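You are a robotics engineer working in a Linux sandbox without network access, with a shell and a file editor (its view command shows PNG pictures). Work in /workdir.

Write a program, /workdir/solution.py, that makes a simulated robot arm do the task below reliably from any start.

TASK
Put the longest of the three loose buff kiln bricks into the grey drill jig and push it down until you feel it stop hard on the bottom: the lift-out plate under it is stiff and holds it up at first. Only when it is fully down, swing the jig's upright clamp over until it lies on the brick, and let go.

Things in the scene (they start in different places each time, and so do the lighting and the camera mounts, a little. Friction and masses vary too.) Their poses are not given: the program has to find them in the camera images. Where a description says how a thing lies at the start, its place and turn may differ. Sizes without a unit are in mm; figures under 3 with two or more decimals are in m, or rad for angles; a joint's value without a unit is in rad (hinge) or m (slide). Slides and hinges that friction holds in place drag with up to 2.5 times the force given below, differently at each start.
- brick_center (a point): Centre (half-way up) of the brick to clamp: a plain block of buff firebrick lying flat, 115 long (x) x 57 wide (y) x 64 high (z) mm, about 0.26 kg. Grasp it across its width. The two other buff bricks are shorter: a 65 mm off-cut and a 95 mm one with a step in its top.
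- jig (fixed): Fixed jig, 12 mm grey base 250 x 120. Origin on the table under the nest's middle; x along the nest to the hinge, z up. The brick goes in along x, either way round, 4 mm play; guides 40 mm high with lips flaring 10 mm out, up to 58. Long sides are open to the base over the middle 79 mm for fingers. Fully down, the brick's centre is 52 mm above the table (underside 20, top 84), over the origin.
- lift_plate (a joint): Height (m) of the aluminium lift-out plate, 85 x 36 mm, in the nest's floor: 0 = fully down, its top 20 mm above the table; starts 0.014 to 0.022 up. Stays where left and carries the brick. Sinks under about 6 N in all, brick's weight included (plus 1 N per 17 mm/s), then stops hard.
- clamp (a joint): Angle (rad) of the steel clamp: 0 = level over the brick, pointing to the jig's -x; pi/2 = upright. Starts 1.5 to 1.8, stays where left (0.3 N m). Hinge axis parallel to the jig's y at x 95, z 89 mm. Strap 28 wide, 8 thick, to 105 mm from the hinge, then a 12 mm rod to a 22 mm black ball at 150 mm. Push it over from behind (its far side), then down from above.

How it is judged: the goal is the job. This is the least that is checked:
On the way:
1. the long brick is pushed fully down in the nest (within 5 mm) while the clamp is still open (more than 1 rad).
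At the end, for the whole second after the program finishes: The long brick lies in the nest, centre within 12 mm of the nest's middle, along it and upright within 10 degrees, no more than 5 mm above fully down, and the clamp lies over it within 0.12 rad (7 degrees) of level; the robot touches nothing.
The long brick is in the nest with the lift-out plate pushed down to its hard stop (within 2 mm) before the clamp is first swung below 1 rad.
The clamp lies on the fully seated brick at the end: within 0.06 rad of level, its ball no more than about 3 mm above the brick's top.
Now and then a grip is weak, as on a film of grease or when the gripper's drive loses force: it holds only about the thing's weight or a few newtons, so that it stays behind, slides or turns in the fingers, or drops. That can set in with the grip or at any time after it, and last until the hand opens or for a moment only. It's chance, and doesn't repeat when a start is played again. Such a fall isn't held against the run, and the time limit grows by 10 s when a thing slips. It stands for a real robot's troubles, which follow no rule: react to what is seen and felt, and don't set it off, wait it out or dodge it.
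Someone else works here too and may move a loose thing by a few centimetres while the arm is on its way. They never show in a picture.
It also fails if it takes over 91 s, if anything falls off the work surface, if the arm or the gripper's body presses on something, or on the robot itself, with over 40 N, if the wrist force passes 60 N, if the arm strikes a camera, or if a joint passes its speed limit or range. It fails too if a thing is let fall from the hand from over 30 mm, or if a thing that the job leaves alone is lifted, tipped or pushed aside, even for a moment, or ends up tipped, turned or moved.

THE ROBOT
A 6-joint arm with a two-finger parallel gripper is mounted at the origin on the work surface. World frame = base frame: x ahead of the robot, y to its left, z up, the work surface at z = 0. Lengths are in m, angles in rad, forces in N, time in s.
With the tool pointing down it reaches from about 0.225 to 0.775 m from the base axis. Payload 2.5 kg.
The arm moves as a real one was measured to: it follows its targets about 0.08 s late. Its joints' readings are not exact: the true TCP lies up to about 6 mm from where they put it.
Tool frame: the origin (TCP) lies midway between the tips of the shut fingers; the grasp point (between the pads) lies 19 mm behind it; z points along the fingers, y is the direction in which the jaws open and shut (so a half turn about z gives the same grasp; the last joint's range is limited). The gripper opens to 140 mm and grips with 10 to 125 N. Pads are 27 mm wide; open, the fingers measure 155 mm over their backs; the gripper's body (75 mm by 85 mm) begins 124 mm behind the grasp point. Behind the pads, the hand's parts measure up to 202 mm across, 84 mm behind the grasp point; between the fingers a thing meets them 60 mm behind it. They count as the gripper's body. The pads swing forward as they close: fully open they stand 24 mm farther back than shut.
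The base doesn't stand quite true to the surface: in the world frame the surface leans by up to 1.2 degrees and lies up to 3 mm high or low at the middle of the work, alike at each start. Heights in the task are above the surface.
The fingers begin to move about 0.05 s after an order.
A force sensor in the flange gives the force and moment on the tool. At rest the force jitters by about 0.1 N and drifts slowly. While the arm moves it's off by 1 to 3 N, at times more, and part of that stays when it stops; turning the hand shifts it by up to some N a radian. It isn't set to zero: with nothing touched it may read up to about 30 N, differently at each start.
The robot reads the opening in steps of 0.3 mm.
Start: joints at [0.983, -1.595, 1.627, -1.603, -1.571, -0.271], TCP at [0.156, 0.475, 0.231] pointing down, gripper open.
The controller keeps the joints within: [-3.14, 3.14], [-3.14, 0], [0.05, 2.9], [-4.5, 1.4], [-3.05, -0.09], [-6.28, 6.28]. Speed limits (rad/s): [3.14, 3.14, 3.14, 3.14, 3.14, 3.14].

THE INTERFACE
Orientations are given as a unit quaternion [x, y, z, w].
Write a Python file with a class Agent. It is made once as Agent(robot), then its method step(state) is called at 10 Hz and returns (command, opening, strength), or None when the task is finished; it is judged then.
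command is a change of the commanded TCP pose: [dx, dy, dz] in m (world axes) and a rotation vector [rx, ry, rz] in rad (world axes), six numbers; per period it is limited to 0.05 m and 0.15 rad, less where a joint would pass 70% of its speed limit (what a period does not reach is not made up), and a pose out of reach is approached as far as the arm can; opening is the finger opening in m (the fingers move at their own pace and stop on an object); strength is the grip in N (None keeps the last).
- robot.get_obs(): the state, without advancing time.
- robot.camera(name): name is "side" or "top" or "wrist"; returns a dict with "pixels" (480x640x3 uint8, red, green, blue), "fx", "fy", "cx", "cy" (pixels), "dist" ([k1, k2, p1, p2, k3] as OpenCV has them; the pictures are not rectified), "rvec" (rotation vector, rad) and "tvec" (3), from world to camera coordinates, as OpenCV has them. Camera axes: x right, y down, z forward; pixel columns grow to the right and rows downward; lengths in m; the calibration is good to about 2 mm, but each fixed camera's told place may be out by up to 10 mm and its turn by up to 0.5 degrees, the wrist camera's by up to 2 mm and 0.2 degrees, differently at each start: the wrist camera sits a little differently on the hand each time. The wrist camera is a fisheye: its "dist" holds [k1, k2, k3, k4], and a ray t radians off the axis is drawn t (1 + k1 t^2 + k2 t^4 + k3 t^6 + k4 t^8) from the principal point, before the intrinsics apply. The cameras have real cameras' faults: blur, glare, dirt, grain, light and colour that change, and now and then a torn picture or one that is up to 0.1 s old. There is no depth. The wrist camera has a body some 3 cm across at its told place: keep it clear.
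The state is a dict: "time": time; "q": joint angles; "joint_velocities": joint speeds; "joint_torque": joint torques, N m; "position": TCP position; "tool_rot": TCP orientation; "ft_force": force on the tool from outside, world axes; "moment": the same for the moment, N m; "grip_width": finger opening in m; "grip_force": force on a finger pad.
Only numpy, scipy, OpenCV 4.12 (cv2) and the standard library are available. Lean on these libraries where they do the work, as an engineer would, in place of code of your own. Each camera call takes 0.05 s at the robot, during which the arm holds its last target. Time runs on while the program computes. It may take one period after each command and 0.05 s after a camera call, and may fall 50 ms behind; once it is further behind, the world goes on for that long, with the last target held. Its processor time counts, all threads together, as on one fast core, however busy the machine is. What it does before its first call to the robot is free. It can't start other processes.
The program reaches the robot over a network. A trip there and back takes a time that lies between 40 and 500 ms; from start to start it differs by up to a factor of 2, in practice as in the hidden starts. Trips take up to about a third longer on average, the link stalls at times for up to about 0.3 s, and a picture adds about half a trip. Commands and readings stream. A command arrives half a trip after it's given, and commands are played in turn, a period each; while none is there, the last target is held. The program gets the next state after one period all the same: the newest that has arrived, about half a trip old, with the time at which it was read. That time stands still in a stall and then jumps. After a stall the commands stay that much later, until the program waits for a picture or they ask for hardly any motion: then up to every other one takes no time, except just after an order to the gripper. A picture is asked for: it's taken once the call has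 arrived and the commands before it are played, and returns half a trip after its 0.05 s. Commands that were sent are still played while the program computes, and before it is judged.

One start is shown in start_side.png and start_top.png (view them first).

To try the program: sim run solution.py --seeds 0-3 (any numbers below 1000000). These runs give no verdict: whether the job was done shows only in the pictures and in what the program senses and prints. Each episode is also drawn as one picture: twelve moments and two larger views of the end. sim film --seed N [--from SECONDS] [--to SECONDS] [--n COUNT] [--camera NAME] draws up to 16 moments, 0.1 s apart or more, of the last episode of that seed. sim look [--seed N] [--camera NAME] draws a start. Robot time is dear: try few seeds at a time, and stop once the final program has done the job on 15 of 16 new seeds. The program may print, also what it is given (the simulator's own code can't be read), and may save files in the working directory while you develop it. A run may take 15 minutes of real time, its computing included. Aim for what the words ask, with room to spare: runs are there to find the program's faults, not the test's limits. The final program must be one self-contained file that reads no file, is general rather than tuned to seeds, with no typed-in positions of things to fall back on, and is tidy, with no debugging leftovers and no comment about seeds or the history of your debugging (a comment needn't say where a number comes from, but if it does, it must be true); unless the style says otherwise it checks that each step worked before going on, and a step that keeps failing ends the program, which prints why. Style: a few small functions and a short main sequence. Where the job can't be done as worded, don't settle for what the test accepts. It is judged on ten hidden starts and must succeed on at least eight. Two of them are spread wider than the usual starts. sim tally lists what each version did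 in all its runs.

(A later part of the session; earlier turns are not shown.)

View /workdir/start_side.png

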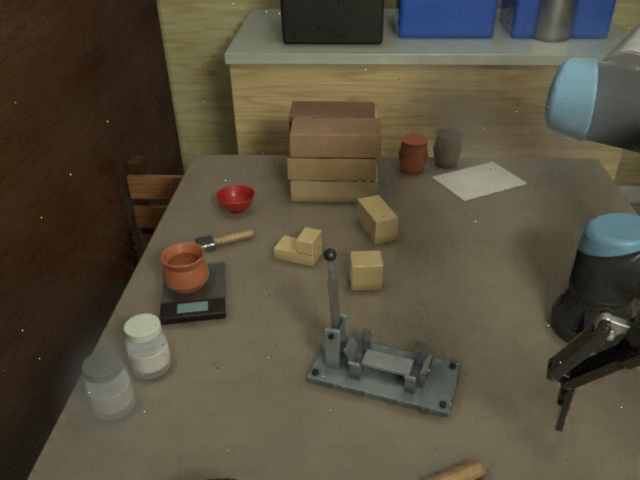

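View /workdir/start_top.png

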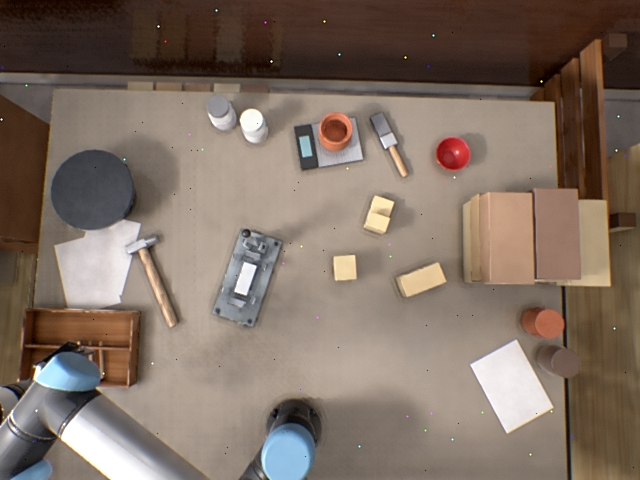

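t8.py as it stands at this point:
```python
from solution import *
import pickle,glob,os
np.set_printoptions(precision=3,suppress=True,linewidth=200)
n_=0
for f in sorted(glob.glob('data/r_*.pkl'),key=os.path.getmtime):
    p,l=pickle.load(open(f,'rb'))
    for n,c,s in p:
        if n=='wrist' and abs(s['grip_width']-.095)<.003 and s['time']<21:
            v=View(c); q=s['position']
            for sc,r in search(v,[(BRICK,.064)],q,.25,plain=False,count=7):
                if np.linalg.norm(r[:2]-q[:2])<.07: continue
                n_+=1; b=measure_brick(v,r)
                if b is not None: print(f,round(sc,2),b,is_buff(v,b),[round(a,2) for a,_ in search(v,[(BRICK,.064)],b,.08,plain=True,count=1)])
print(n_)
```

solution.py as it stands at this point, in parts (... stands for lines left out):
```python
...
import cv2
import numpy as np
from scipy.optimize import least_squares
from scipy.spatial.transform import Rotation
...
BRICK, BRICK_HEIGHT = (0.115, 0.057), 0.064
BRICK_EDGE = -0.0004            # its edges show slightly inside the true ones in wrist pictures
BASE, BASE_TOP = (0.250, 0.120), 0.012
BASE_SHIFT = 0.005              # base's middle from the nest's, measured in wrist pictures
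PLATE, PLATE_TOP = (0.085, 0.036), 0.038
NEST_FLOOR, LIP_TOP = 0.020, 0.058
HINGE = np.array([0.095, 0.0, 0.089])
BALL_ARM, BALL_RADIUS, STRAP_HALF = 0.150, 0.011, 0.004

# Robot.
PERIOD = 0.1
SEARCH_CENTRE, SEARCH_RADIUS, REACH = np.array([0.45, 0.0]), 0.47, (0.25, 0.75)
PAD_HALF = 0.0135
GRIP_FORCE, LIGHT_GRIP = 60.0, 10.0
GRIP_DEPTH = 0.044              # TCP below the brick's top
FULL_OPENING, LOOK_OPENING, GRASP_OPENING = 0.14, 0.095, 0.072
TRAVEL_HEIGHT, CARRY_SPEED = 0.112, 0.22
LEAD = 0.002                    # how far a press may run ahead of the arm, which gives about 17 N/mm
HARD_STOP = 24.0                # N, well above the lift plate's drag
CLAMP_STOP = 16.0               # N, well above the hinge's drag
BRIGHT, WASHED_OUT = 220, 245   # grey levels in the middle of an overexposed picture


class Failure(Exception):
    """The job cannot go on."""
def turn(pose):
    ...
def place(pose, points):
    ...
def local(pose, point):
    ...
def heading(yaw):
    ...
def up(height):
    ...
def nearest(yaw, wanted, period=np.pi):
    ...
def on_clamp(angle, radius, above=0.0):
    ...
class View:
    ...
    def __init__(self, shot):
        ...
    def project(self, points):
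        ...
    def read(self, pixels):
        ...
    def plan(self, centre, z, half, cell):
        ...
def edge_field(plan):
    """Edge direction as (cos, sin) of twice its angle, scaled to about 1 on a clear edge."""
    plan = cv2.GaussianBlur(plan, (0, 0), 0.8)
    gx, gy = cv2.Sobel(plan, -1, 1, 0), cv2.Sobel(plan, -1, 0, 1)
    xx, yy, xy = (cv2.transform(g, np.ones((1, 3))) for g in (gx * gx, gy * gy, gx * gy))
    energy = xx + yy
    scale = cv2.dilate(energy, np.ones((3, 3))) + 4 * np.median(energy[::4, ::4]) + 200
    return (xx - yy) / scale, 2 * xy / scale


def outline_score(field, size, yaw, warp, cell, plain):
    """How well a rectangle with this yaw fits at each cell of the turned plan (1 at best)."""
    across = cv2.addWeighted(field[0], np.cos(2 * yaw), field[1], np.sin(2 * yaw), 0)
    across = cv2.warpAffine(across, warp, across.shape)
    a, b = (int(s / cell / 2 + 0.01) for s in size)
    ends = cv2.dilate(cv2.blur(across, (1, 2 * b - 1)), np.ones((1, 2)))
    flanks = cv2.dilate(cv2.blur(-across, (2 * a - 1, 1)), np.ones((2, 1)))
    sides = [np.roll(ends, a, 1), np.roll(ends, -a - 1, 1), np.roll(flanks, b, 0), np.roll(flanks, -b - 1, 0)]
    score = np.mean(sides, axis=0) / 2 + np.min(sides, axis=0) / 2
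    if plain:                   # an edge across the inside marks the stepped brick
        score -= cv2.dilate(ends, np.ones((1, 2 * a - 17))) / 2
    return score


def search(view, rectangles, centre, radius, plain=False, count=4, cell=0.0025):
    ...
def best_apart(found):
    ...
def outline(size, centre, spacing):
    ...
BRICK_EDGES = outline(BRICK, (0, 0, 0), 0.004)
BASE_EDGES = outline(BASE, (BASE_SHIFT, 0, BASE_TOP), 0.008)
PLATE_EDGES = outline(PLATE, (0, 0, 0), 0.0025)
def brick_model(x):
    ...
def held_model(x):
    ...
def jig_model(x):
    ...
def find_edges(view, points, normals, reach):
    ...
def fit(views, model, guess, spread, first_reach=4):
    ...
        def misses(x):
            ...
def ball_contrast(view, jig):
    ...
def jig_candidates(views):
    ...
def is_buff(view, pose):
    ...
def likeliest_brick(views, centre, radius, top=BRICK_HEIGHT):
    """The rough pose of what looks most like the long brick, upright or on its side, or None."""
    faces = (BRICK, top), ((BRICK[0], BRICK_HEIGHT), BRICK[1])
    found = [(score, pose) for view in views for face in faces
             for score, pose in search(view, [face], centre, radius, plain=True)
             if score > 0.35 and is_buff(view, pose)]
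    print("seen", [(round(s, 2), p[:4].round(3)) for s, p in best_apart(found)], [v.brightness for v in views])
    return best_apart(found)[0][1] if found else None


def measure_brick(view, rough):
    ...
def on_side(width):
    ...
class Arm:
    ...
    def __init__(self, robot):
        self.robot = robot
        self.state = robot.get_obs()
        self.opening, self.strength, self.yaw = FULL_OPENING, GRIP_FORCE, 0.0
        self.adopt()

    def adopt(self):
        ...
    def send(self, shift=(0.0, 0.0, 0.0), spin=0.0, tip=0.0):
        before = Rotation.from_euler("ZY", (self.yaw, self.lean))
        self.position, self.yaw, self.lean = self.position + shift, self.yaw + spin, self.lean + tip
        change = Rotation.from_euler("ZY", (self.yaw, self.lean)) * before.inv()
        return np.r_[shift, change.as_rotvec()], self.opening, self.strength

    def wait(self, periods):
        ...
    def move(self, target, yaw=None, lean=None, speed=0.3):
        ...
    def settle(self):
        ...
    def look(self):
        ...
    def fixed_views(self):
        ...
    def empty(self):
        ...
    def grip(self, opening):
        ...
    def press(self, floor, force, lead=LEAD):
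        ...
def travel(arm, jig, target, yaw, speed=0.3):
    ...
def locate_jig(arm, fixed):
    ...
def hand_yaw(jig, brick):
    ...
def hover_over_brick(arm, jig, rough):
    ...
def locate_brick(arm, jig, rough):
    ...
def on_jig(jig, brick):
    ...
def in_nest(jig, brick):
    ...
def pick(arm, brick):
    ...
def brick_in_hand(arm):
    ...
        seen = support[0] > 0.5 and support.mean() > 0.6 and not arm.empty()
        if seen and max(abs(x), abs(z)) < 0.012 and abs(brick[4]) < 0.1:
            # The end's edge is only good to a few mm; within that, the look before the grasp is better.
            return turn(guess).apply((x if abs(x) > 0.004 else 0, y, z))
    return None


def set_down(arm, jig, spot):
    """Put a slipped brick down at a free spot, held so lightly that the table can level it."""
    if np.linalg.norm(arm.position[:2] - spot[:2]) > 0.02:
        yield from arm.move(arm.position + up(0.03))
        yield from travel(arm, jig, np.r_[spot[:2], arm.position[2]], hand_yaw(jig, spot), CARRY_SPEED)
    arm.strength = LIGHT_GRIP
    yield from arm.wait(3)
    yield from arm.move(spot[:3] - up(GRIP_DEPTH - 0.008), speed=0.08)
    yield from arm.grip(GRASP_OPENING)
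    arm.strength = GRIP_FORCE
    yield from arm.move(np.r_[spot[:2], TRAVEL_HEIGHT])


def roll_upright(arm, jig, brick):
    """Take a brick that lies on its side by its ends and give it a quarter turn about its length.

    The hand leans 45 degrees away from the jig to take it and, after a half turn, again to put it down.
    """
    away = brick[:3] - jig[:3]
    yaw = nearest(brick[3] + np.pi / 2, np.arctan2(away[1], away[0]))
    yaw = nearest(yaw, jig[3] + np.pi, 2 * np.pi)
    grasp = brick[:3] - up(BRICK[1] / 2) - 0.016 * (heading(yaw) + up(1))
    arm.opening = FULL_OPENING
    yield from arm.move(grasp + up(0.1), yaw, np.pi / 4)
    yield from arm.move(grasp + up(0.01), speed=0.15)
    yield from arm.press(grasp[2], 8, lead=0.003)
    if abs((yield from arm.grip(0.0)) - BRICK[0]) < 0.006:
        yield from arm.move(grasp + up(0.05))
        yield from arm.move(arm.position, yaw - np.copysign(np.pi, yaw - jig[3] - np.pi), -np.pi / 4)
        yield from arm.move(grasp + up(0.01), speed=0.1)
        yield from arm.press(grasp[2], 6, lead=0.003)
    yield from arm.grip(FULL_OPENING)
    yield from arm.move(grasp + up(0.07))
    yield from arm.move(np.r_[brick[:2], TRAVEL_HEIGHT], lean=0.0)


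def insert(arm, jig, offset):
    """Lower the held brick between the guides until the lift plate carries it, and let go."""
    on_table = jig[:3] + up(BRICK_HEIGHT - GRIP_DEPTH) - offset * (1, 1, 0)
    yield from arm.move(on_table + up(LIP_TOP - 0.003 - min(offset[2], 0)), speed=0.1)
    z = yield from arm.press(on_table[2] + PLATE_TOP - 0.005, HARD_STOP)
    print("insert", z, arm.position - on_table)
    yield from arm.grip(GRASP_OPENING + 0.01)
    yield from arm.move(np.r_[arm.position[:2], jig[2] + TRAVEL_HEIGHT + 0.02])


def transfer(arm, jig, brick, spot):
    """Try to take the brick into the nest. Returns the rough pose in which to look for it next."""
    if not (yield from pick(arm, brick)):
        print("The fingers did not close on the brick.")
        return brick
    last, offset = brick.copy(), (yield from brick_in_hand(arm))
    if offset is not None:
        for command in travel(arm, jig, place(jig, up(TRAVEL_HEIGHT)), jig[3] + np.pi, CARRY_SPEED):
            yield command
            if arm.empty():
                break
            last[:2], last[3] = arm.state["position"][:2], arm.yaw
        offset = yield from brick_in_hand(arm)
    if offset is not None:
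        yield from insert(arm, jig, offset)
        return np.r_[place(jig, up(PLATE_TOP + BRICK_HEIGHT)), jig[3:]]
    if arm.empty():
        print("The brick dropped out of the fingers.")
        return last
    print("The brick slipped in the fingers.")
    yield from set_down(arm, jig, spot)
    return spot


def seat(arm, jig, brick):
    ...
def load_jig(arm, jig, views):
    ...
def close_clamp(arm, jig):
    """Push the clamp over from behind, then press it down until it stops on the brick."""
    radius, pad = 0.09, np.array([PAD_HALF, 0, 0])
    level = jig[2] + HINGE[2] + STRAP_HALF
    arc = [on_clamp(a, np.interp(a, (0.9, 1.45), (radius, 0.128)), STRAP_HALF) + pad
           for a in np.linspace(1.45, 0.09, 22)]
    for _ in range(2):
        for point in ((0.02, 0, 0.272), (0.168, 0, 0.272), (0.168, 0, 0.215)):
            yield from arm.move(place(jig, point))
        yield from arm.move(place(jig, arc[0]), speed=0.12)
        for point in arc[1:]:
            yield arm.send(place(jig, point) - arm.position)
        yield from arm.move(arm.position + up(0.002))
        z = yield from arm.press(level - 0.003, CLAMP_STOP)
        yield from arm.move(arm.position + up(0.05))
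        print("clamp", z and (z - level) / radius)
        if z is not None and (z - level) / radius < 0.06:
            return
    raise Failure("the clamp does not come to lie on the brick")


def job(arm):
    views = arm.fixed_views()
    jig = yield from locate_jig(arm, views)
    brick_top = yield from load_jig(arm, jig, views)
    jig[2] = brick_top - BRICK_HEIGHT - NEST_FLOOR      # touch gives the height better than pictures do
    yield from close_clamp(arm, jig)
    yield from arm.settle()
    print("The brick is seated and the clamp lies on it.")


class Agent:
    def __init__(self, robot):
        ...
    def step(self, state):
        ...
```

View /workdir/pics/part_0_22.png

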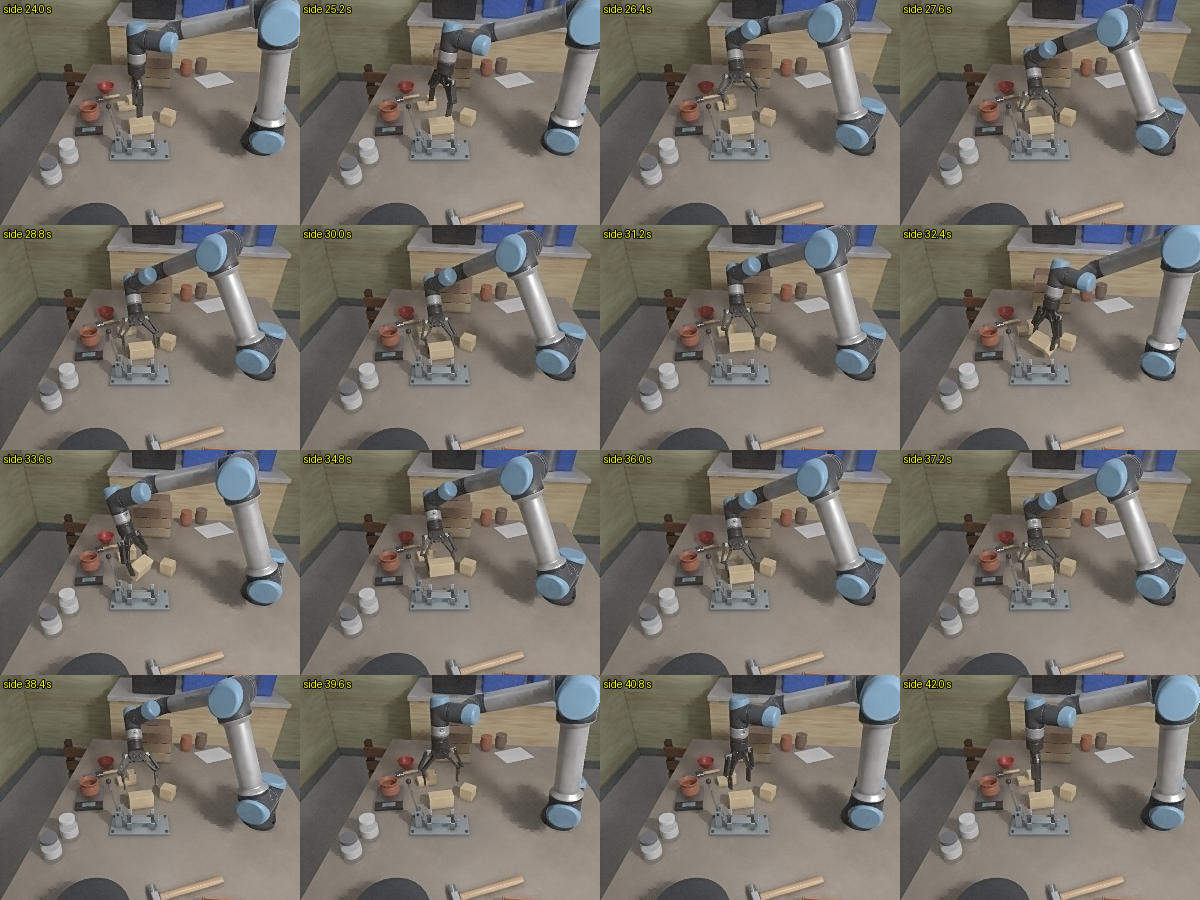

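```bash
cd /workdir; python3 - <<'E'
s=open('solution.py').read()
def rep(a,b):
    global s
    assert a in s,a
    s=s.replace(a,b)
def between(a,b,new):
    global s
    i=s.index(a); j=s.index(b,i); s=s[:i]+new+s[j:]
rep("yield from arm.move(grasp + up(0.05))","yield from arm.move(grasp + up(0.09))")
between("def pick(","def set_down",'''def straddle(arm, brick):
    """Lower the fingers round the brick, off its middle if a neighbour is in the way.

    Returns how far along the hand's heading from the middle they are, or None if they are blocked.
    """
    arm.opening = GRASP_OPENING + brick[7] - BRICK[1]
    yaw = nearest(brick[3], arm.yaw)
    for along in (0.0, 0.02, -0.02):
        top = brick[:3] + along * heading(yaw)
        yield from arm.move(top + up(0.004), yaw)
        if (yield from arm.press(top[2] - 0.012, TOUCH, lead=0.0025)) is None:
            yield from arm.move(top - up(GRIP_DEPTH), speed=0.1)
            return along
        yield from arm.move(top + up(0.01))
    return None


def pick(arm, brick):
    """Grasp the brick across its width and lift it. Returns as straddle does, or None if the grasp failed."""
    along = yield from straddle(arm, brick)
    if along is not None:
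        width = yield from arm.grip(0.0)
        if not BRICK[1] - 0.004 < width < BRICK_HEIGHT + 0.004:
            along = None
            yield from arm.grip(width + 0.015)
    yield from arm.move(np.r_[arm.position[:2], brick[2] - BRICK_HEIGHT + TRAVEL_HEIGHT], speed=0.2)
    return along


def brick_in_hand(arm, along):
    """How far the held brick lies from the middle of the grasp, or None if it has slipped."""
    middle = -along * heading(arm.yaw)
    guess = np.r_[arm.position + middle + up(GRIP_DEPTH), arm.yaw, 0, 0, BRICK_EDGE, BRICK[1]]
    spread = np.array([0.005, 0.005, 0.01, 0.005, 0.05, 0.002, 0.0005, 0.00001])
    for _ in range(2):
        if arm.empty() or on_side(arm.state["grip_width"]):
            break
        view = yield from arm.look()
        brick, support = fit([view], held_model, guess, spread, first_reach=6)
        x, y, z = local(guess, brick[:3])
        print("in hand", local(guess, brick[:3]).round(4), (brick - guess)[3:].round(4), support.round(2), arm.state["grip_force"], arm.state["grip_width"])
        seen = support[0] > 0.5 and support.mean() > 0.6 and not arm.empty()
        if seen and max(abs(x), abs(z)) < 0.012 and abs(brick[4]) < 0.1:
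            # The end's edge is only good to a few mm; within that, the look before the grasp is better.
            return middle + turn(guess).apply((x if abs(x) > 0.004 else 0, y, z))
    return None


''')
rep('''    if not (yield from pick(arm, brick)):
''','''    along = yield from pick(arm, brick)
    if along is None:
''')
s=s.replace("brick_in_hand(arm))","brick_in_hand(arm, along))").replace("= yield from brick_in_hand(arm)","= yield from brick_in_hand(arm, along)")
rep("HARD_STOP = 24.0 ","TOUCH = 8.0                     # N, well above the force sensor's error in motion\nHARD_STOP = 24.0 ")
rep("press(grasp[2], 8,","press(grasp[2], TOUCH,");rep("press(grasp[2], 6,","press(grasp[2], TOUCH,")
rep("spot), CARRY_SPEED)","spot), CARRY_SPEED)")
open('solution.py','w').write(s)
E
cat > injA.py <<'E'

_straddle = straddle; _n = [0]
def straddle(arm, brick):
    a = yield from _straddle(arm, brick); _n[0] += 1
    if _n[0] == 1: yield from arm.move(arm.position + up(0.02))
    if _n[0] == 2: yield from arm.move(arm.position + 0.02 * heading(arm.yaw)); a = 0.02
    return a
E
cat > injB.py <<'E'

_straddle = straddle; _n = [0]; _bih = brick_in_hand
def straddle(arm, brick):
    a = yield from _straddle(arm, brick); _n[0] += 1
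    if _n[0] == 1: yield from arm.move(arm.position - 0.007 * heading(arm.yaw), lean=0.3)
    return a
def brick_in_hand(arm, along):
    if abs(arm.lean) > .1:
        yield from arm.move(arm.position, lean=0.0); return np.zeros(3)
    return (yield from _bih(arm, along))
E
cat solution.py tail.py injA.py > iA.py; cat solution.py tail.py injB.py > iB.py; sim run iA.py --seeds 4; sim run iB.py --seeds 25
```

```text
seed 4: stopped at 19.70 s: the force at the wrist passed 60 N (19.7 s, 1.4 s of it while the program computed)
  peaks (forces smoothed over 0.04 s; joint_speed as a share of its limit): {'wrist_N': 62.67, 'joint_speed': 0.53}
  printed:
    5.5 jig [ 0.5454  0.2547 -0.0064 -0.2369  0.0035 -0.0016  0.0007  0.0379] [0.8  0.8  0.9  0.94 1.   1.   1.   1.  ]
    5.5 seen [(0.77, array([ 0.402, -0.195,  0.057, -0.314])), (0.48, array([ 0.532,  0.237,  0.064, -0.244]))] [np.float32(143.0), np.float32(80.0)]
    9.4 seen [(0.68, array([ 0.411, -0.2  ,  0.064, -0.314]))] [np.float32(146.0)]
    9.4 brick [ 0.4114 -0.2027  0.0642 -0.2983 -0.0002  0.     -0.0003  0.057 ]
    16.7 in hand [ 0.0023 -0.0012 -0.0222] [-0.0007  0.0184  0.     -0.0001 -0.    ] [1.   0.87 0.96] 60.388712882995605 0.054765999999999995
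    17.4 in hand [ 0.0026 -0.0012 -0.0222] [-0.0006  0.0172  0.     -0.0001 -0.    ] [1.   0.87 0.93] 60.38859486579895 0.054765999999999995
    17.4 The brick slipped in the fingers.
seed 4 drawn, picture: /workdir/pics/film_23_4.png
1 run
seed 25: ran (74.03 s, 1.62 s of it while the program computed)
  peaks (forces smoothed over 0.04 s; joint_speed as a share of its limit): {'wrist_N': 37.77, 'joint_speed': 0.56}
  printed:
    5.7 jig [ 0.4973  0.1535 -0.0035 -0.0626  0.0009 -0.0095 -0.      0.0385] [0.87 1.   1.   1.   1.   1.   1.   1.  ]
    5.7 seen [(0.77, array([ 0.458, -0.244,  0.064,  0.524]))] [np.float32(149.0), np.float32(93.0)]
    9.2 seen [(0.74, array([ 0.473, -0.25 ,  0.064,  0.524]))] [np.float32(61.0)]
    9.2 brick [ 0.4719 -0.2502  0.0661  0.5286  0.     -0.0001 -0.0003  0.057 ]
    10.4 seen [(0.66, array([ 0.473, -0.25 ,  0.064,  0.524]))] [np.float32(95.0)]
    10.4 brick [ 0.4719 -0.2502  0.0645  0.53    0.0001 -0.     -0.0004  0.057 ]
    22.0 in hand [0.0055 0.0008 0.0049] [-0.0014 -0.1536  0.      0.0001  0.    ] [0.21 0.73 0.93] 56.48918151855469 0.055878
    22.8 in hand [0.0028 0.0006 0.0047] [-0.0007 -0.2053  0.      0.0001  0.    ] [0.14 0.8  0.71] 56.488139033317566 0.055878
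    22.8 The brick slipped in the fingers.
    30.9 seen [(0.68, array([ 0.47 , -0.257,  0.065,  0.524]))] [np.float32(96.0)]
    30.9 brick [ 0.4682 -0.2559  0.0668  0.5211  0.     -0.     -0.0005  0.057 ]
    38.4 in hand [-0.0002  0.0004 -0.0028] [ 0.0007 -0.0071  0.     -0.     -0.    ] [1.   1.   0.96] 61.525540351867676 0.0556
    42.0 in hand [ 0.0043  0.0005 -0.003 ] [ 0.0013  0.003   0.     -0.     -0.    ] [1.   0.8  0.86] 61.42638802528381 0.0556
    51.1 insert None [-0.0011  0.      0.0314]
    53.1 seen [(0.41, array([ 0.5  ,  0.153,  0.098, -0.035]))] [np.float32(163.0)]
    53.1 brick [ 0.4998  0.1532  0.094  -0.0621  0.     -0.     -0.0006  0.057 ]
    62.4 seat 0.002361156248386287 -0.011188690992550071
    72.0 clamp 0.03298773147824825
    72.5 The brick is seated and the clamp lies on it.
    72.5 data/r_f449.pkl
seed 25 drawn, picture: /workdir/pics/film_24_25.png
1 run
```

```bash
cd /workdir; python3 - <<'E'
s=open('solution.py').read()
def rep(a,b):
    global s
    assert a in s,a
    s=s.replace(a,b)
def between(a,b,new):
    global s
    i=s.index(a); j=s.index(b,i); s=s[:i]+new+s[j:]
between("def set_down","def roll_upright",'''def set_down(arm, jig, spot):
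    """Put a slipped brick down at a free spot, feeling for the table, as it may hang low."""
    if np.linalg.norm(arm.position[:2] - spot[:2]) > 0.03:
        yield from arm.move(arm.position + up(0.03))
        yield from travel(arm, jig, np.r_[spot[:2], arm.position[2]], hand_yaw(jig, spot), CARRY_SPEED)
    grasp = spot[2] - GRIP_DEPTH
    yield from arm.move(np.r_[arm.position[:2], grasp + 0.05], speed=0.1)
    yield from arm.press(grasp + 0.008, TOUCH, lead=0.0025)
    yield from arm.grip(arm.state["grip_width"] + 0.015)
    yield from arm.move(np.r_[arm.position[:2], TRAVEL_HEIGHT])


''')
rep("GRIP_FORCE, LIGHT_GRIP = 60.0, 10.0","GRIP_FORCE = 60.0")
rep("self.opening, self.strength, self.yaw = FULL_OPENING, GRIP_FORCE, 0.0","self.opening, self.yaw = FULL_OPENING, 0.0")
rep("self.opening, self.strength","self.opening, GRIP_FORCE")
rep("abs(x) > 0.004","abs(x) > 0.006")
rep("up(PLATE_TOP + BRICK_HEIGHT))","up(RELEASE + BRICK_HEIGHT))"); rep("PLATE_TOP - 0.005, HARD_STOP","RELEASE, HARD_STOP")
rep("HINGE = ","RELEASE = 0.033                 # the brick is let go with its underside here, just below the raised plate's top\nHINGE = ")
open('solution.py','w').write(s)
E
cat > t9.py <<'E'
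import solution as S, inspect
from solution import *
import pickle,glob,os
src=inspect.getsource(outline_score)
V=[]
for f in sorted(glob.glob('data/r_*.pkl'),key=os.path.getmtime):
    p,l=pickle.load(open(f,'rb'))
    for n,c,s in p:
        if n=='wrist' and abs(s['grip_width']-.095)<.003 and f[7:11] not in('8902','cc3b'):
            q=s['position']; xa=Rotation.from_quat(s['tool_rot']).apply((1,0,0)); V.append((View(c),q+.025*xa,q[2]))
for name,a,b in (('now','',''),('wide ends','np.ones((1, 2)))\n    flanks','np.ones((1, 3)))\n    flanks')):
    t=src.replace(a,b) if a else src
    if a: t=t.replace('np.roll(ends, -a - 1, 1)','np.roll(ends, -a, 1)')
    exec(t,S.__dict__); T=[];N=[];F=[]
    for v,q,z in V:
        top=.064 if z<.118 else min(z-.048,.094)
        r=search(v,[(BRICK,top)],q,.25,plain=True,count=5)
        (T if q[1]<0 else N).append(max([s for s,p in r if np.linalg.norm(p[:2]-q[:2])<.06]+[0]))
        F.append(max([s for s,p in r if np.linalg.norm(p[:2]-q[:2])>.06 and is_buff(v,p)]+[0]))
    print(name,np.sort(T)[:6].round(2),np.sort(N)[:8].round(2),np.sort(F)[-6:].round(2))
E
python3 t9.py
```

```text
now [0.33 0.6  0.61 0.63 0.64 0.66] [0.54 0.54 0.58 0.58 0.59 0.6  0.61 0.64] [0.28 0.29 0.31 0.33 0.34 0.38]
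wide ends [0.4  0.61 0.63 0.64 0.66 0.67] [0.54 0.59 0.61 0.64 0.64 0.64 0.64 0.66] [0.29 0.29 0.32 0.33 0.34 0.38]
```

```bash
cd /workdir; python3 - <<'E'
import re
s=open('solution.py').read()
def rep(a,b):
    global s
    assert a in s,a
    s=s.replace(a,b)
rep("np.ones((1, 2)))\n    flanks","np.ones((1, 3)))\n    flanks"); rep("np.roll(ends, -a - 1, 1)","np.roll(ends, -a, 1)")
rep("score > 0.35","score > 0.39")
s=re.sub(r'^ *print\("(jig|seen|brick|width|in hand|insert|seat|clamp)",.*\n','',s,flags=re.M)
rep("    z = yield from arm.press(on_table","    yield from arm.press(on_table")
rep('''        if z is not None and (z - level) / radius < 0.06:
            return
''','''        if z is not None and (z - level) / radius < 0.055:
            return (z - level) / radius
''')
rep('until it stops on the brick."""','until it stops on the brick. Returns its angle."""')
rep('''    jig[2] = brick_top - BRICK_HEIGHT - NEST_FLOOR      # touch gives the height better than pictures do
    yield from close_clamp(arm, jig)
''','''    print(f"The brick stopped hard with its top {1000 * (brick_top - jig[2]):.0f} mm above the table as seen.")
    jig[2] = brick_top - BRICK_HEIGHT - NEST_FLOOR      # touch gives the height better than pictures do
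    angle = yield from close_clamp(arm, jig)
''')
rep('print("The brick is seated and the clamp lies on it.")','print(f"The clamp lies on the brick, {angle:.3f} rad from level.")')
open('solution.py','w').write(s)
E
cat solution.py
```

```text
"""Seat the long kiln brick in the drill jig, then swing the clamp down onto it.

Things are found as rectangles in the fixed cameras and measured with the wrist camera.
A pose is (x, y, z, yaw, pitch, roll). Steps that move the arm are generators of commands.
"""
import cv2
import numpy as np
from scipy.optimize import least_squares
from scipy.spatial.transform import Rotation

cv2.setNumThreads(1)

# Brick and jig (m). Jig heights are above the table.
BRICK, BRICK_HEIGHT = (0.115, 0.057), 0.064
BRICK_EDGE = -0.0004            # its edges show slightly inside the true ones in wrist pictures
BASE, BASE_TOP = (0.250, 0.120), 0.012
BASE_SHIFT = 0.005              # base's middle from the nest's, measured in wrist pictures
PLATE, PLATE_TOP = (0.085, 0.036), 0.038
NEST_FLOOR, LIP_TOP = 0.020, 0.058
RELEASE = 0.033                 # the brick is let go with its underside here, just below the raised plate's top
HINGE = np.array([0.095, 0.0, 0.089])
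BALL_ARM, BALL_RADIUS, STRAP_HALF = 0.150, 0.011, 0.004

# Robot.
PERIOD = 0.1
SEARCH_CENTRE, SEARCH_RADIUS, REACH = np.array([0.45, 0.0]), 0.47, (0.25, 0.75)
PAD_HALF = 0.0135
GRIP_FORCE = 60.0
GRIP_DEPTH = 0.044              # TCP below the brick's top
FULL_OPENING, LOOK_OPENING, GRASP_OPENING = 0.14, 0.095, 0.072
TRAVEL_HEIGHT, CARRY_SPEED = 0.112, 0.22
LEAD = 0.002                    # how far a press may run ahead of the arm, which gives about 17 N/mm
TOUCH = 8.0                     # N, well above the force sensor's error in motion
HARD_STOP = 24.0                # N, well above the lift plate's drag
CLAMP_STOP = 16.0               # N, well above the hinge's drag
BRIGHT, WASHED_OUT = 220, 245   # grey levels in the middle of an overexposed picture


class Failure(Exception):
    """The job cannot go on."""


# ---------------------------------------------------------------- geometry

def turn(pose):
    return Rotation.from_euler("ZYX", pose[3:6])


def place(pose, points):
    """World coordinates of points given in the frame of a pose."""
    return turn(pose).apply(points) + pose[:3]


def local(pose, point):
    return turn(pose).inv().apply(point - pose[:3])


def heading(yaw):
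    return np.array([np.cos(yaw), np.sin(yaw), 0.0])


def up(height):
    return np.array([0.0, 0.0, height])


def nearest(yaw, wanted, period=np.pi):
    """The angle equivalent to yaw that is closest to the wanted one."""
    return yaw + period * np.round((wanted - yaw) / period)


def on_clamp(angle, radius, above=0.0):
    """A point along the clamp, in the jig's frame."""
    c, s = np.cos(angle), np.sin(angle)
    return HINGE + (above * s - radius * c, 0.0, above * c + radius * s)


# ---------------------------------------------------------------- vision

class View:
    """One picture with its calibration."""

    def __init__(self, shot):
        self.shot = shot
        self.rotation = Rotation.from_rotvec(shot["rvec"]).as_matrix()
        pixels = shot["pixels"]
        median = cv2.medianBlur(pixels, 3)
        speck = cv2.absdiff(pixels, median).max(axis=2, keepdims=True) > 60
        pixels = np.where(speck, median, pixels).astype(np.float32)
        self.brightness = np.median(pixels[150:270, 260:380])
        if self.brightness > BRIGHT:        # bring out the faint edges that are left near white
            pixels += 3 * np.maximum(pixels - BRIGHT, 0)
        self.image = cv2.cvtColor(pixels, cv2.COLOR_RGB2YCrCb)

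    def project(self, points):
        c = self.shot
        rays = (points @ self.rotation.T + c["tvec"]).reshape(-1, 1, 3)
        matrix = np.array([[c["fx"], 0, c["cx"]], [0, c["fy"], c["cy"]], [0, 0, 1]])
        lens = cv2.fisheye if len(c["dist"]) == 4 else cv2
        pixels, _ = lens.projectPoints(rays, np.zeros(3), np.zeros(3), matrix, np.asarray(c["dist"], float))
        return pixels.reshape(points.shape[:-1] + (2,))

    def read(self, pixels):
        """Luma and chroma at a two-dimensional array of pixel positions."""
        return cv2.remap(self.image, pixels.astype(np.float32), None, cv2.INTER_CUBIC,
                         borderMode=cv2.BORDER_REPLICATE)

    def plan(self, centre, z, half, cell):
        """The level plane at height z as seen from above: columns along x, rows along y."""
        cells = 2 * half + 1
        knots = cells // 5
        ticks = (np.arange(knots) - (knots - 1) / 2) * cell * cells / knots
        x, y = np.meshgrid(centre[0] + ticks, centre[1] + ticks)
        return self.read(cv2.resize(self.project(np.dstack([x, y, np.full_like(x, z)])), (cells, cells)))


def edge_field(plan):
    """Edge direction as (cos, sin) of twice its angle, scaled to about 1 on a clear edge."""
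    plan = cv2.GaussianBlur(plan, (0, 0), 0.8)
    gx, gy = cv2.Sobel(plan, -1, 1, 0), cv2.Sobel(plan, -1, 0, 1)
    xx, yy, xy = (cv2.transform(g, np.ones((1, 3))) for g in (gx * gx, gy * gy, gx * gy))
    energy = xx + yy
    scale = cv2.dilate(energy, np.ones((3, 3))) + 4 * np.median(energy[::4, ::4]) + 200
    return (xx - yy) / scale, 2 * xy / scale


def outline_score(field, size, yaw, warp, cell, plain):
    """How well a rectangle with this yaw fits at each cell of the turned plan (1 at best)."""
    across = cv2.addWeighted(field[0], np.cos(2 * yaw), field[1], np.sin(2 * yaw), 0)
    across = cv2.warpAffine(across, warp, across.shape)
    a, b = (int(s / cell / 2 + 0.01) for s in size)
    ends = cv2.dilate(cv2.blur(across, (1, 2 * b - 1)), np.ones((1, 3)))
    flanks = cv2.dilate(cv2.blur(-across, (2 * a - 1, 1)), np.ones((2, 1)))
    sides = [np.roll(ends, a, 1), np.roll(ends, -a, 1), np.roll(flanks, b, 0), np.roll(flanks, -b - 1, 0)]
    score = np.mean(sides, axis=0) / 2 + np.min(sides, axis=0) / 2
    if plain:                   # an edge across the inside marks the stepped brick
        score -= cv2.dilate(ends, np.ones((1, 2 * a - 17))) / 2
    return score


def search(view, rectangles, centre, radius, plain=False, count=4, cell=0.0025):
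    """The best places [(score, pose)] within reach for concentric level rectangles [(size, z)]."""
    half = int((radius + rectangles[0][0][0] / 2) / cell)
    fields = [edge_field(view.plan(centre, z, half, cell)) for _, z in rectangles]
    found = []
    for yaw in np.radians(np.arange(-90, 90, 4)):
        warp = cv2.getRotationMatrix2D((half, half), np.degrees(yaw), 1)
        score = sum(outline_score(f, size, yaw, warp, cell, plain) for f, (size, _) in zip(fields, rectangles))
        for _ in range(count):
            _, best, _, at = cv2.minMaxLoc(score)
            xy = centre[:2] + (cv2.invertAffineTransform(warp) @ (*at, 1) - half) * cell
            if REACH[0] < np.hypot(*xy) < REACH[1] and np.hypot(*(xy - centre[:2])) < radius:
                found.append((best / len(rectangles), np.array([*xy, rectangles[0][1], yaw, 0, 0])))
            cv2.circle(score, at, int(0.04 / cell), -1, -1)
    return best_apart(found)[:count]


def best_apart(found):
    """Sort [(score, pose)] best first and drop the repeats of a place."""
    kept = []
    for score, pose in sorted(found, key=lambda item: -item[0]):
        if all(np.linalg.norm(pose[:2] - other[:2]) > 0.04 for _, other in kept):
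            kept.append((score, pose))
    return kept


def outline(size, centre, spacing):
    """Points round a level rectangle, their outward normals and the side each is on (+x, -x, +y, -y)."""
    points, normals, sides = [], [], []
    for side, (nx, ny) in enumerate([(1, 0), (-1, 0), (0, 1), (0, -1)]):
        depth, length = size if nx else size[::-1]
        for along in np.linspace(-1, 1, int(length / spacing)) * (length / 2 - 0.005):
            points.append((nx * depth / 2 + ny * along, ny * depth / 2 + nx * along, 0.0))
            normals.append((nx, ny, 0.0))
            sides.append(side)
    return np.array(points) + centre, np.array(normals), np.array(sides)


BRICK_EDGES = outline(BRICK, (0, 0, 0), 0.004)
BASE_EDGES = outline(BASE, (BASE_SHIFT, 0, BASE_TOP), 0.008)
PLATE_EDGES = outline(PLATE, (0, 0, 0), 0.0025)


def brick_model(x):
    """Outline of the brick's top; x = (its pose, how far outside their true place the edges show, its width)."""
    points, normals, sides = BRICK_EDGES
    return place(x, points * (1, x[7] / BRICK[1], 1) + normals * x[6]), turn(x).apply(normals), sides


def held_model(x):
    """The part of the brick's outline that the fingers leave in the wrist camera's sight."""
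    points, _, sides = BRICK_EDGES
    clear = (sides == 0) | (sides == 3) | (sides == 2) & (points[:, 0] > -0.005)
    return [part[clear] for part in brick_model(x)]


def jig_model(x):
    """Outlines of base and lift plate; x = (the jig's pose, the plate's edge offset, the plate's height)."""
    plate = PLATE_EDGES[0] + PLATE_EDGES[1] * x[6] + up(x[7])
    normals = turn(x).apply(np.vstack([BASE_EDGES[1], PLATE_EDGES[1]]))
    return place(x, np.vstack([BASE_EDGES[0], plate])), normals, np.r_[BASE_EDGES[2], PLATE_EDGES[2] + 4]


def find_edges(view, points, normals, reach):
    """The clearest edge within reach pixels of each model point: its pixel, normal and strength."""
    at = view.project(points)
    along = view.project(points + np.cross(normals, up(0.001))) - at
    along /= np.linalg.norm(along, axis=1, keepdims=True)
    across = along[:, ::-1] * (1, -1)
    steps = np.arange(-reach - 0.5, reach + 0.6, 0.25)
    line = at[:, None] + steps[:, None] * across[:, None]
    colour = sum(view.read(line + shift * along[:, None]) for shift in (-1, 0, 1)) * (1 / 3, 1, 1)
    slope, steps = np.linalg.norm(colour[:, 4:] - colour[:, :-4], axis=2), steps[2:-2]
    peak = (slope >= np.roll(slope, 1, 1)) & (slope >= np.roll(slope, -1, 1))
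    peak[:, [0, -1]] = False
    rating = peak * slope * np.exp(-0.5 * (steps / reach) ** 2)
    return at + steps[rating.argmax(axis=1), None] * across, across, rating.max(axis=1)


def fit(views, model, guess, spread, first_reach=4):
    """Fit a model's outline to the edges in the views, within about spread of the guess.

    Returns the parameters and, for each side, the share of it that lies on an edge in the last view.
    """
    x = guess
    for reach in (first_reach, 2.5, 1.5):
        points, normals, sides = model(x)
        edges = [find_edges(view, points, normals, reach) for view in views]

        def misses(x):
            points = model(x)[0]
            return [((view.project(points) - at) * across).sum(axis=1) * np.minimum(strength / 15, 1)
                    for view, (at, across, strength) in zip(views, edges)]

        x = least_squares(lambda x: np.concatenate(misses(x) + [np.tile((x - guess) / spread / 4, 9)]), x,
                          x_scale=spread, loss="cauchy", f_scale=reach / 4, max_nfev=6).x
    on_edge = (np.abs(misses(x)[-1]) < 0.8) & (edges[-1][2] > 4)
    return x, np.array([on_edge[sides == side].mean() for side in np.unique(sides)])


def ball_contrast(view, jig):
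    """How clearly a dark ball shows anywhere the upright clamp could hold it (0 to 1)."""
    spots = view.project(place(jig, [on_clamp(a, BALL_ARM) for a in np.linspace(1.5, 1.8, 5)]))
    size = np.linalg.norm(view.project(place(jig, on_clamp(1.5, BALL_ARM) + (BALL_RADIUS, 0, 0))) - spots[0])
    luma = cv2.blur(view.image[..., 0], (round(size),) * 2) + 10
    ring = cv2.getStructuringElement(cv2.MORPH_ELLIPSE, (2 * round(1.5 * size) + 1,) * 2)
    darkness = 1 - luma / cv2.morphologyEx(luma, cv2.MORPH_CLOSE, ring)
    near = np.zeros(luma.shape, np.uint8)
    cv2.polylines(near, [spots.round().astype(np.int32)], False, 1, round(4 * size))
    return darkness[near > 0].max(initial=0)


def jig_candidates(views):
    """Likely jig poses, best first: a good outline, seen by both cameras, with a ball at the hinge end."""
    found = [search(v, [(BASE, BASE_TOP), (PLATE, PLATE_TOP)], SEARCH_CENTRE, SEARCH_RADIUS, count=2) for v in views]
    rated = []
    for own, others in (found, found[::-1]):
        for score, pose in own:
            twins = [(s, p) for s, p in others if np.linalg.norm(p[:2] - pose[:2]) < 0.05]
            xy = np.mean([pose[:2]] + [p[:2] for _, p in twins], axis=0)
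            for yaw in (pose[3], pose[3] - np.copysign(np.pi, pose[3])):
                jig = np.array([*xy, 0, yaw, 0, 0])
                balls = sum(ball_contrast(view, jig) for view in views)
                rated.append((1.1 * score + sum(s for s, _ in twins) + balls / 2, jig))
    return [jig for _, jig in sorted(rated, key=lambda item: -item[0])]


def is_buff(view, pose):
    """Whether a brick-sized patch is bright and not blue, unlike shadows and the jig."""
    points, normals, _ = BRICK_EDGES
    inside, around = (np.median(view.read(view.project(place(pose, p)[None]))[0], axis=0)
                      for p in (0.6 * points, points + 0.02 * normals))
    return inside[0] > 0.95 * around[0] and (inside[2] < around[2] or inside[0] > 235)


def likeliest_brick(views, centre, radius, top=BRICK_HEIGHT):
    """The rough pose of what looks most like the long brick, upright or on its side, or None."""
    faces = (BRICK, top), ((BRICK[0], BRICK_HEIGHT), BRICK[1])
    found = [(score, pose) for view in views for face in faces
             for score, pose in search(view, [face], centre, radius, plain=True)
             if score > 0.39 and is_buff(view, pose)]
    return best_apart(found)[0][1] if found else None


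def measure_brick(view, rough):
    """The parameters of brick_model near a rough pose, or None if what is there has another outline."""
    spread = np.array([0.02, 0.02, 0.01, 0.2, 0.002, 0.002, 0.0005, 0.01])
    brick, _ = fit([view], brick_model, np.r_[rough[:6], BRICK_EDGE, 0.06], spread, first_reach=7)
    brick[6:], spread[7] = (BRICK_EDGE, BRICK_HEIGHT if on_side(brick[7]) else BRICK[1]), 0.00001
    brick, support = fit([view], brick_model, brick, spread, first_reach=2.5)
    return brick if support.min() > 0.5 and support.mean() > 0.75 and abs(brick[6]) < 0.002 else None


def on_side(width):
    return width > (BRICK[1] + BRICK_HEIGHT) / 2


# ---------------------------------------------------------------- arm

class Arm:
    """Keeps the hand's commanded pose and streams changes to it.

    The hand points down; yaw is the direction of its camera side, toward which it may lean.
    """

    def __init__(self, robot):
        self.robot = robot
        self.state = robot.get_obs()
        self.opening, self.yaw = FULL_OPENING, 0.0
        self.adopt()

    def adopt(self):
        """Take the measured pose as the commanded one; only valid at rest with nothing touched."""
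        self.position = np.array(self.state["position"])
        yaw, self.lean, _ = Rotation.from_quat(self.state["tool_rot"]).as_euler("ZYX")
        self.yaw = nearest(yaw, self.yaw, 2 * np.pi)

    def send(self, shift=(0.0, 0.0, 0.0), spin=0.0, tip=0.0):
        before = Rotation.from_euler("ZY", (self.yaw, self.lean))
        self.position, self.yaw, self.lean = self.position + shift, self.yaw + spin, self.lean + tip
        change = Rotation.from_euler("ZY", (self.yaw, self.lean)) * before.inv()
< truncated lines 321-332 >
....norm(shift)
        seconds = max(1.5 * max(length / speed, abs(spin) / 1.2, abs(tip) / 0.6), np.sqrt(5 * length))
        u = np.linspace(0, 1, int(seconds / PERIOD) + 2)
        for part in np.diff(u * u * (3 - 2 * u)):
            yield self.send(shift * part, spin * part, tip * part)

    def settle(self):
        """Wait until the readings show the arm at its target."""
        for _ in range(25):
            yield self.send()
            if np.linalg.norm(self.state["position"] - self.position) < 0.0003:
                return
        self.adopt()

    def look(self):
        """A wrist picture taken at rest; the darkest of three if they are overexposed."""
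        views = []
        while len(views) < 3 and all(view.brightness > WASHED_OUT for view in views):
            yield from self.wait(1 if views else 3)
            views.append(View(self.robot.camera("wrist")))
        self.state = self.robot.get_obs()
        return min(views, key=lambda view: view.brightness)

    def fixed_views(self):
        return [View(self.robot.camera(name)) for name in ("top", "side")]

    def empty(self):
        """Whether fingers told to close have passed the brick's width."""
        return self.state["grip_width"] < BRICK[1] - 0.012

    def grip(self, opening):
        """Order an opening and wait until the fingers have stopped; returns their width."""
        self.opening = opening
        start, widths = self.state["grip_width"], {}
        for count in range(30):
            yield self.send()
            width = widths[self.state["time"]] = self.state["grip_width"]
            recent = list(widths.values())[-3:]
            begun = abs(width - start) > 0.002 or count > 12
            if abs(width - opening) < 0.002 or begun and len(recent) == 3 and np.ptp(recent) < 0.0005:
                break
        return width

    def press(self, floor, force, lead=LEAD):
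        """Feel downward, yielding sideways. Returns the height where force is met, or None at the floor.

        The command stays within lead of the last reading, which bounds the force whatever the link's delay.
        """
        yield from self.settle()
        rest = np.array(self.state["ft_force"])
        for _ in range(250):
            felt, z = self.state["ft_force"] - rest, self.state["position"][2]
            if felt[2] > force:
                yield self.send(up(z - self.position[2]))
                return z
            if z < floor + 0.0003:
                return None
            sideways = np.sign(felt[:2]) * np.clip(np.abs(felt[:2]) - 3, 0, 20) * 1.2e-5
            down = np.clip(self.position[2] - (z - lead), 0.00004, 0.0008)
            yield self.send((*sideways, -down))
        raise Failure("the arm does not follow a press")


# ---------------------------------------------------------------- the job

def travel(arm, jig, target, yaw, speed=0.3):
    """Move at travel height, entering and leaving the jig sideways so that the hand misses the clamp."""
    sides = [np.sign(y) * (abs(y) > 0.1) for _, y, _ in (local(jig, arm.position), local(jig, target))]
    if sides[0] != sides[1]:
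        for side in filter(None, sides):
            gate = np.r_[place(jig, (-0.02, 0.14 * side, 0))[:2], max(arm.position[2], target[2])]
            yield from arm.move(gate, jig[3] + np.pi, speed=speed)
    yield from arm.move(target, yaw, speed=speed)


def locate_jig(arm, fixed):
    """Measure the jig with the wrist camera, the hand turned as it will be for the insertion."""
    spread = np.array([0.02, 0.02, 0.01, 0.1, 0.015, 0.015, 0.001, 0.003])
    rough = jig_candidates(fixed)[0]
    for _ in range(3):
        yield from arm.move(place(rough, (-0.045, 0.025, 0.13)), rough[3] + np.pi)
        far = yield from arm.look()
        found = search(far, [(BASE, BASE_TOP), (PLATE, PLATE_TOP)], rough, 0.08, count=1)
        if not found or found[0][0] < 0.2:
            continue
        guess = np.array([*found[0][1][:2], 0, nearest(found[0][1][3], rough[3]), 0, 0, 0, PLATE_TOP])
        guess[[0, 1, 3]] = fit([far], jig_model, guess, spread)[0][[0, 1, 3]]
        yield from arm.move(place(guess, up(0.08)), guess[3] + np.pi)
        near = yield from arm.look()
        jig, support = fit([far, near], jig_model, guess, spread)
        if support[4:].mean() > 0.7 and support[1:4].mean() > 0.5:
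            return np.r_[jig[:4], 0, 0]
    raise Failure("the jig could not be measured")


def hand_yaw(jig, brick):
    """The grasp's yaw, with the wrist camera toward the open middle of the table."""
    inward = jig[:2] / 2 - brick[:2]
    wanted = nearest(np.arctan2(inward[1], inward[0]), jig[3] + np.pi, 2 * np.pi)
    return nearest(brick[3], wanted)


def hover_over_brick(arm, jig, rough):
    """Follow what is seen near a rough pose until the long brick is measured right under the camera."""
    arm.opening, yaw = LOOK_OPENING, hand_yaw(jig, rough)
    for _ in range(4):
        top, yaw = max(rough[2], BRICK_HEIGHT), nearest(rough[3], yaw)
        hover = np.r_[rough[:2], top - BRICK_HEIGHT + TRAVEL_HEIGHT] - 0.025 * heading(yaw)
        yield from travel(arm, jig, hover, yaw)
        view = yield from arm.look()
        seen = likeliest_brick([view], rough, 0.1, top)
        if seen is None:
            break
        brick = measure_brick(view, seen)
        if brick is not None and np.linalg.norm(brick[:2] - rough[:2]) < 0.012:
            return brick
        rough = seen
    return None


def locate_brick(arm, jig, rough):
    """Measure the long brick. If it is not near the rough pose, rise and look round with all the cameras."""
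    for _ in range(4):
        brick = yield from hover_over_brick(arm, jig, rough)
        if brick is not None:
            return brick
        yield from arm.move(np.r_[arm.position[:2], 0.17])
        arm.opening = 0.0
        yield from arm.wait(3)
        view = yield from arm.look()
        seen = likeliest_brick([view, *arm.fixed_views()], rough, 0.3)
        rough = rough if seen is None else seen
    raise Failure("the long brick is not seen lying flat")


def on_jig(jig, brick):
    x, y, _ = local(jig, brick[:3])
    return abs(x) < BASE[0] / 2 and abs(y) < BASE[1] / 2


def in_nest(jig, brick):
    x, y, _ = local(jig, brick[:3])
    aligned = abs(nearest(brick[3], jig[3]) - jig[3]) < 0.08 and not on_side(brick[7])
    return aligned and abs(x) < 0.008 and abs(y) < 0.007


def straddle(arm, brick):
    """Lower the fingers round the brick, off its middle if a neighbour is in the way.

    Returns how far along the hand's heading from the middle they are, or None if they are blocked.
    """
    arm.opening = GRASP_OPENING + brick[7] - BRICK[1]
    yaw = nearest(brick[3], arm.yaw)
    for along in (0.0, 0.02, -0.02):
        top = brick[:3] + along * heading(yaw)
        yield from arm.move(top + up(0.004), yaw)
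        if (yield from arm.press(top[2] - 0.012, TOUCH, lead=0.0025)) is None:
            yield from arm.move(top - up(GRIP_DEPTH), speed=0.1)
            return along
        yield from arm.move(top + up(0.01))
    return None


def pick(arm, brick):
    """Grasp the brick across its width and lift it. Returns as straddle does, or None if the grasp failed."""
    along = yield from straddle(arm, brick)
    if along is not None:
        width = yield from arm.grip(0.0)
        if not BRICK[1] - 0.004 < width < BRICK_HEIGHT + 0.004:
            along = None
            yield from arm.grip(width + 0.015)
    yield from arm.move(np.r_[arm.position[:2], brick[2] - BRICK_HEIGHT + TRAVEL_HEIGHT], speed=0.2)
    return along


def brick_in_hand(arm, along):
    """How far the held brick lies from the middle of the grasp, or None if it has slipped."""
    middle = -along * heading(arm.yaw)
    guess = np.r_[arm.position + middle + up(GRIP_DEPTH), arm.yaw, 0, 0, BRICK_EDGE, BRICK[1]]
    spread = np.array([0.005, 0.005, 0.01, 0.005, 0.05, 0.002, 0.0005, 0.00001])
    for _ in range(2):
        if arm.empty() or on_side(arm.state["grip_width"]):
            break
        view = yield from arm.look()
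        brick, support = fit([view], held_model, guess, spread, first_reach=6)
        x, y, z = local(guess, brick[:3])
        seen = support[0] > 0.5 and support.mean() > 0.6 and not arm.empty()
        if seen and max(abs(x), abs(z)) < 0.012 and abs(brick[4]) < 0.1:
            # The end's edge is only good to a few mm; within that, the look before the grasp is better.
            return middle + turn(guess).apply((x if abs(x) > 0.006 else 0, y, z))
    return None


def set_down(arm, jig, spot):
    """Put a slipped brick down at a free spot, feeling for the table, as it may hang low."""
    if np.linalg.norm(arm.position[:2] - spot[:2]) > 0.03:
        yield from arm.move(arm.position + up(0.03))
        yield from travel(arm, jig, np.r_[spot[:2], arm.position[2]], hand_yaw(jig, spot), CARRY_SPEED)
    grasp = spot[2] - GRIP_DEPTH
    yield from arm.move(np.r_[arm.position[:2], grasp + 0.05], speed=0.1)
    yield from arm.press(grasp + 0.008, TOUCH, lead=0.0025)
    yield from arm.grip(arm.state["grip_width"] + 0.015)
    yield from arm.move(np.r_[arm.position[:2], TRAVEL_HEIGHT])


def roll_upright(arm, jig, brick):
    """Take a brick that lies on its side by its ends and give it a quarter turn about its length.

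    The hand leans 45 degrees away from the jig to take it and, after a half turn, again to put it down.
    """
    away = brick[:3] - jig[:3]
    yaw = nearest(brick[3] + np.pi / 2, np.arctan2(away[1], away[0]))
    yaw = nearest(yaw, jig[3] + np.pi, 2 * np.pi)
    grasp = brick[:3] - up(BRICK[1] / 2) - 0.016 * (heading(yaw) + up(1))
    arm.opening = FULL_OPENING
    yield from arm.move(grasp + up(0.1), yaw, np.pi / 4)
    yield from arm.move(grasp + up(0.01), speed=0.15)
    yield from arm.press(grasp[2], TOUCH, lead=0.003)
    if abs((yield from arm.grip(0.0)) - BRICK[0]) < 0.006:
        yield from arm.move(grasp + up(0.09))
        yield from arm.move(arm.position, yaw - np.copysign(np.pi, yaw - jig[3] - np.pi), -np.pi / 4)
        yield from arm.move(grasp + up(0.01), speed=0.1)
        yield from arm.press(grasp[2], TOUCH, lead=0.003)
    yield from arm.grip(FULL_OPENING)
    yield from arm.move(grasp + up(0.07))
    yield from arm.move(np.r_[brick[:2], TRAVEL_HEIGHT], lean=0.0)


def insert(arm, jig, offset):
    """Lower the held brick between the guides until the lift plate carries it, and let go."""
    on_table = jig[:3] + up(BRICK_HEIGHT - GRIP_DEPTH) - offset * (1, 1, 0)
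    yield from arm.move(on_table + up(LIP_TOP - 0.003 - min(offset[2], 0)), speed=0.1)
    yield from arm.press(on_table[2] + RELEASE, HARD_STOP)
    yield from arm.grip(GRASP_OPENING + 0.01)
    yield from arm.move(np.r_[arm.position[:2], jig[2] + TRAVEL_HEIGHT + 0.02])


def transfer(arm, jig, brick, spot):
    """Try to take the brick into the nest. Returns the rough pose in which to look for it next."""
    along = yield from pick(arm, brick)
    if along is None:
        print("The fingers did not close on the brick.")
        return brick
    last, offset = brick.copy(), (yield from brick_in_hand(arm, along))
    if offset is not None:
        for command in travel(arm, jig, place(jig, up(TRAVEL_HEIGHT)), jig[3] + np.pi, CARRY_SPEED):
            yield command
            if arm.empty():
                break
            last[:2], last[3] = arm.state["position"][:2], arm.yaw
        offset = yield from brick_in_hand(arm, along)
    if offset is not None:
        yield from insert(arm, jig, offset)
        return np.r_[place(jig, up(RELEASE + BRICK_HEIGHT)), jig[3:]]
    if arm.empty():
        print("The brick dropped out of the fingers.")
        return last
    print("The brick slipped in the fingers.")
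    yield from set_down(arm, jig, spot)
    return spot


def seat(arm, jig, brick):
    """Press on the brick with the shut fingertips. Returns its top's height if it stops on the bottom."""
    seated = jig[2] + NEST_FLOOR + BRICK_HEIGHT
    yield from arm.grip(0.0)
    yield from arm.move(np.r_[jig[:2], brick[2] + 0.008])
    top = yield from arm.press(seated - 0.012, HARD_STOP)
    yield from arm.move(arm.position + up(0.03))
    return top if top is not None and top < seated + 0.012 else None


def load_jig(arm, jig, views):
    """Get the brick into the nest and fully down. Returns the height of its top."""
    rough = likeliest_brick(views, SEARCH_CENTRE, SEARCH_RADIUS)
    if rough is None:
        raise Failure("the long brick is not in view")
    brick = spot = yield from locate_brick(arm, jig, rough)
    for _ in range(6):
        if in_nest(jig, brick):
            top = yield from seat(arm, jig, brick)
            if top is not None:
                return top
            print("The brick did not stop on the nest's bottom.")
        if on_side(brick[7]) and not on_jig(jig, brick):
            print("The brick lies on its side.")
            yield from roll_upright(arm, jig, brick)
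        else:
            brick = yield from transfer(arm, jig, brick, spot)
        brick = yield from locate_brick(arm, jig, brick)
    raise Failure("the brick could not be seated")


def close_clamp(arm, jig):
    """Push the clamp over from behind, then press it down until it stops on the brick. Returns its angle."""
    radius, pad = 0.09, np.array([PAD_HALF, 0, 0])
    level = jig[2] + HINGE[2] + STRAP_HALF
    arc = [on_clamp(a, np.interp(a, (0.9, 1.45), (radius, 0.128)), STRAP_HALF) + pad
           for a in np.linspace(1.45, 0.09, 22)]
    for _ in range(2):
        for point in ((0.02, 0, 0.272), (0.168, 0, 0.272), (0.168, 0, 0.215)):
            yield from arm.move(place(jig, point))
        yield from arm.move(place(jig, arc[0]), speed=0.12)
        for point in arc[1:]:
            yield arm.send(place(jig, point) - arm.position)
        yield from arm.move(arm.position + up(0.002))
        z = yield from arm.press(level - 0.003, CLAMP_STOP)
        yield from arm.move(arm.position + up(0.05))
        if z is not None and (z - level) / radius < 0.055:
            return (z - level) / radius
    raise Failure("the clamp does not come to lie on the brick")


def job(arm):
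    views = arm.fixed_views()
    jig = yield from locate_jig(arm, views)
    brick_top = yield from load_jig(arm, jig, views)
    print(f"The brick stopped hard with its top {1000 * (brick_top - jig[2]):.0f} mm above the table as seen.")
    jig[2] = brick_top - BRICK_HEIGHT - NEST_FLOOR      # touch gives the height better than pictures do
    angle = yield from close_clamp(arm, jig)
    yield from arm.settle()
    print(f"The clamp lies on the brick, {angle:.3f} rad from level.")


class Agent:
    def __init__(self, robot):
        self.arm = Arm(robot)
        self.commands = job(self.arm)

    def step(self, state):
        self.arm.state = state
        try:
            return next(self.commands, None)
        except Failure as reason:
            print("Stopped:", reason)
            return None
```

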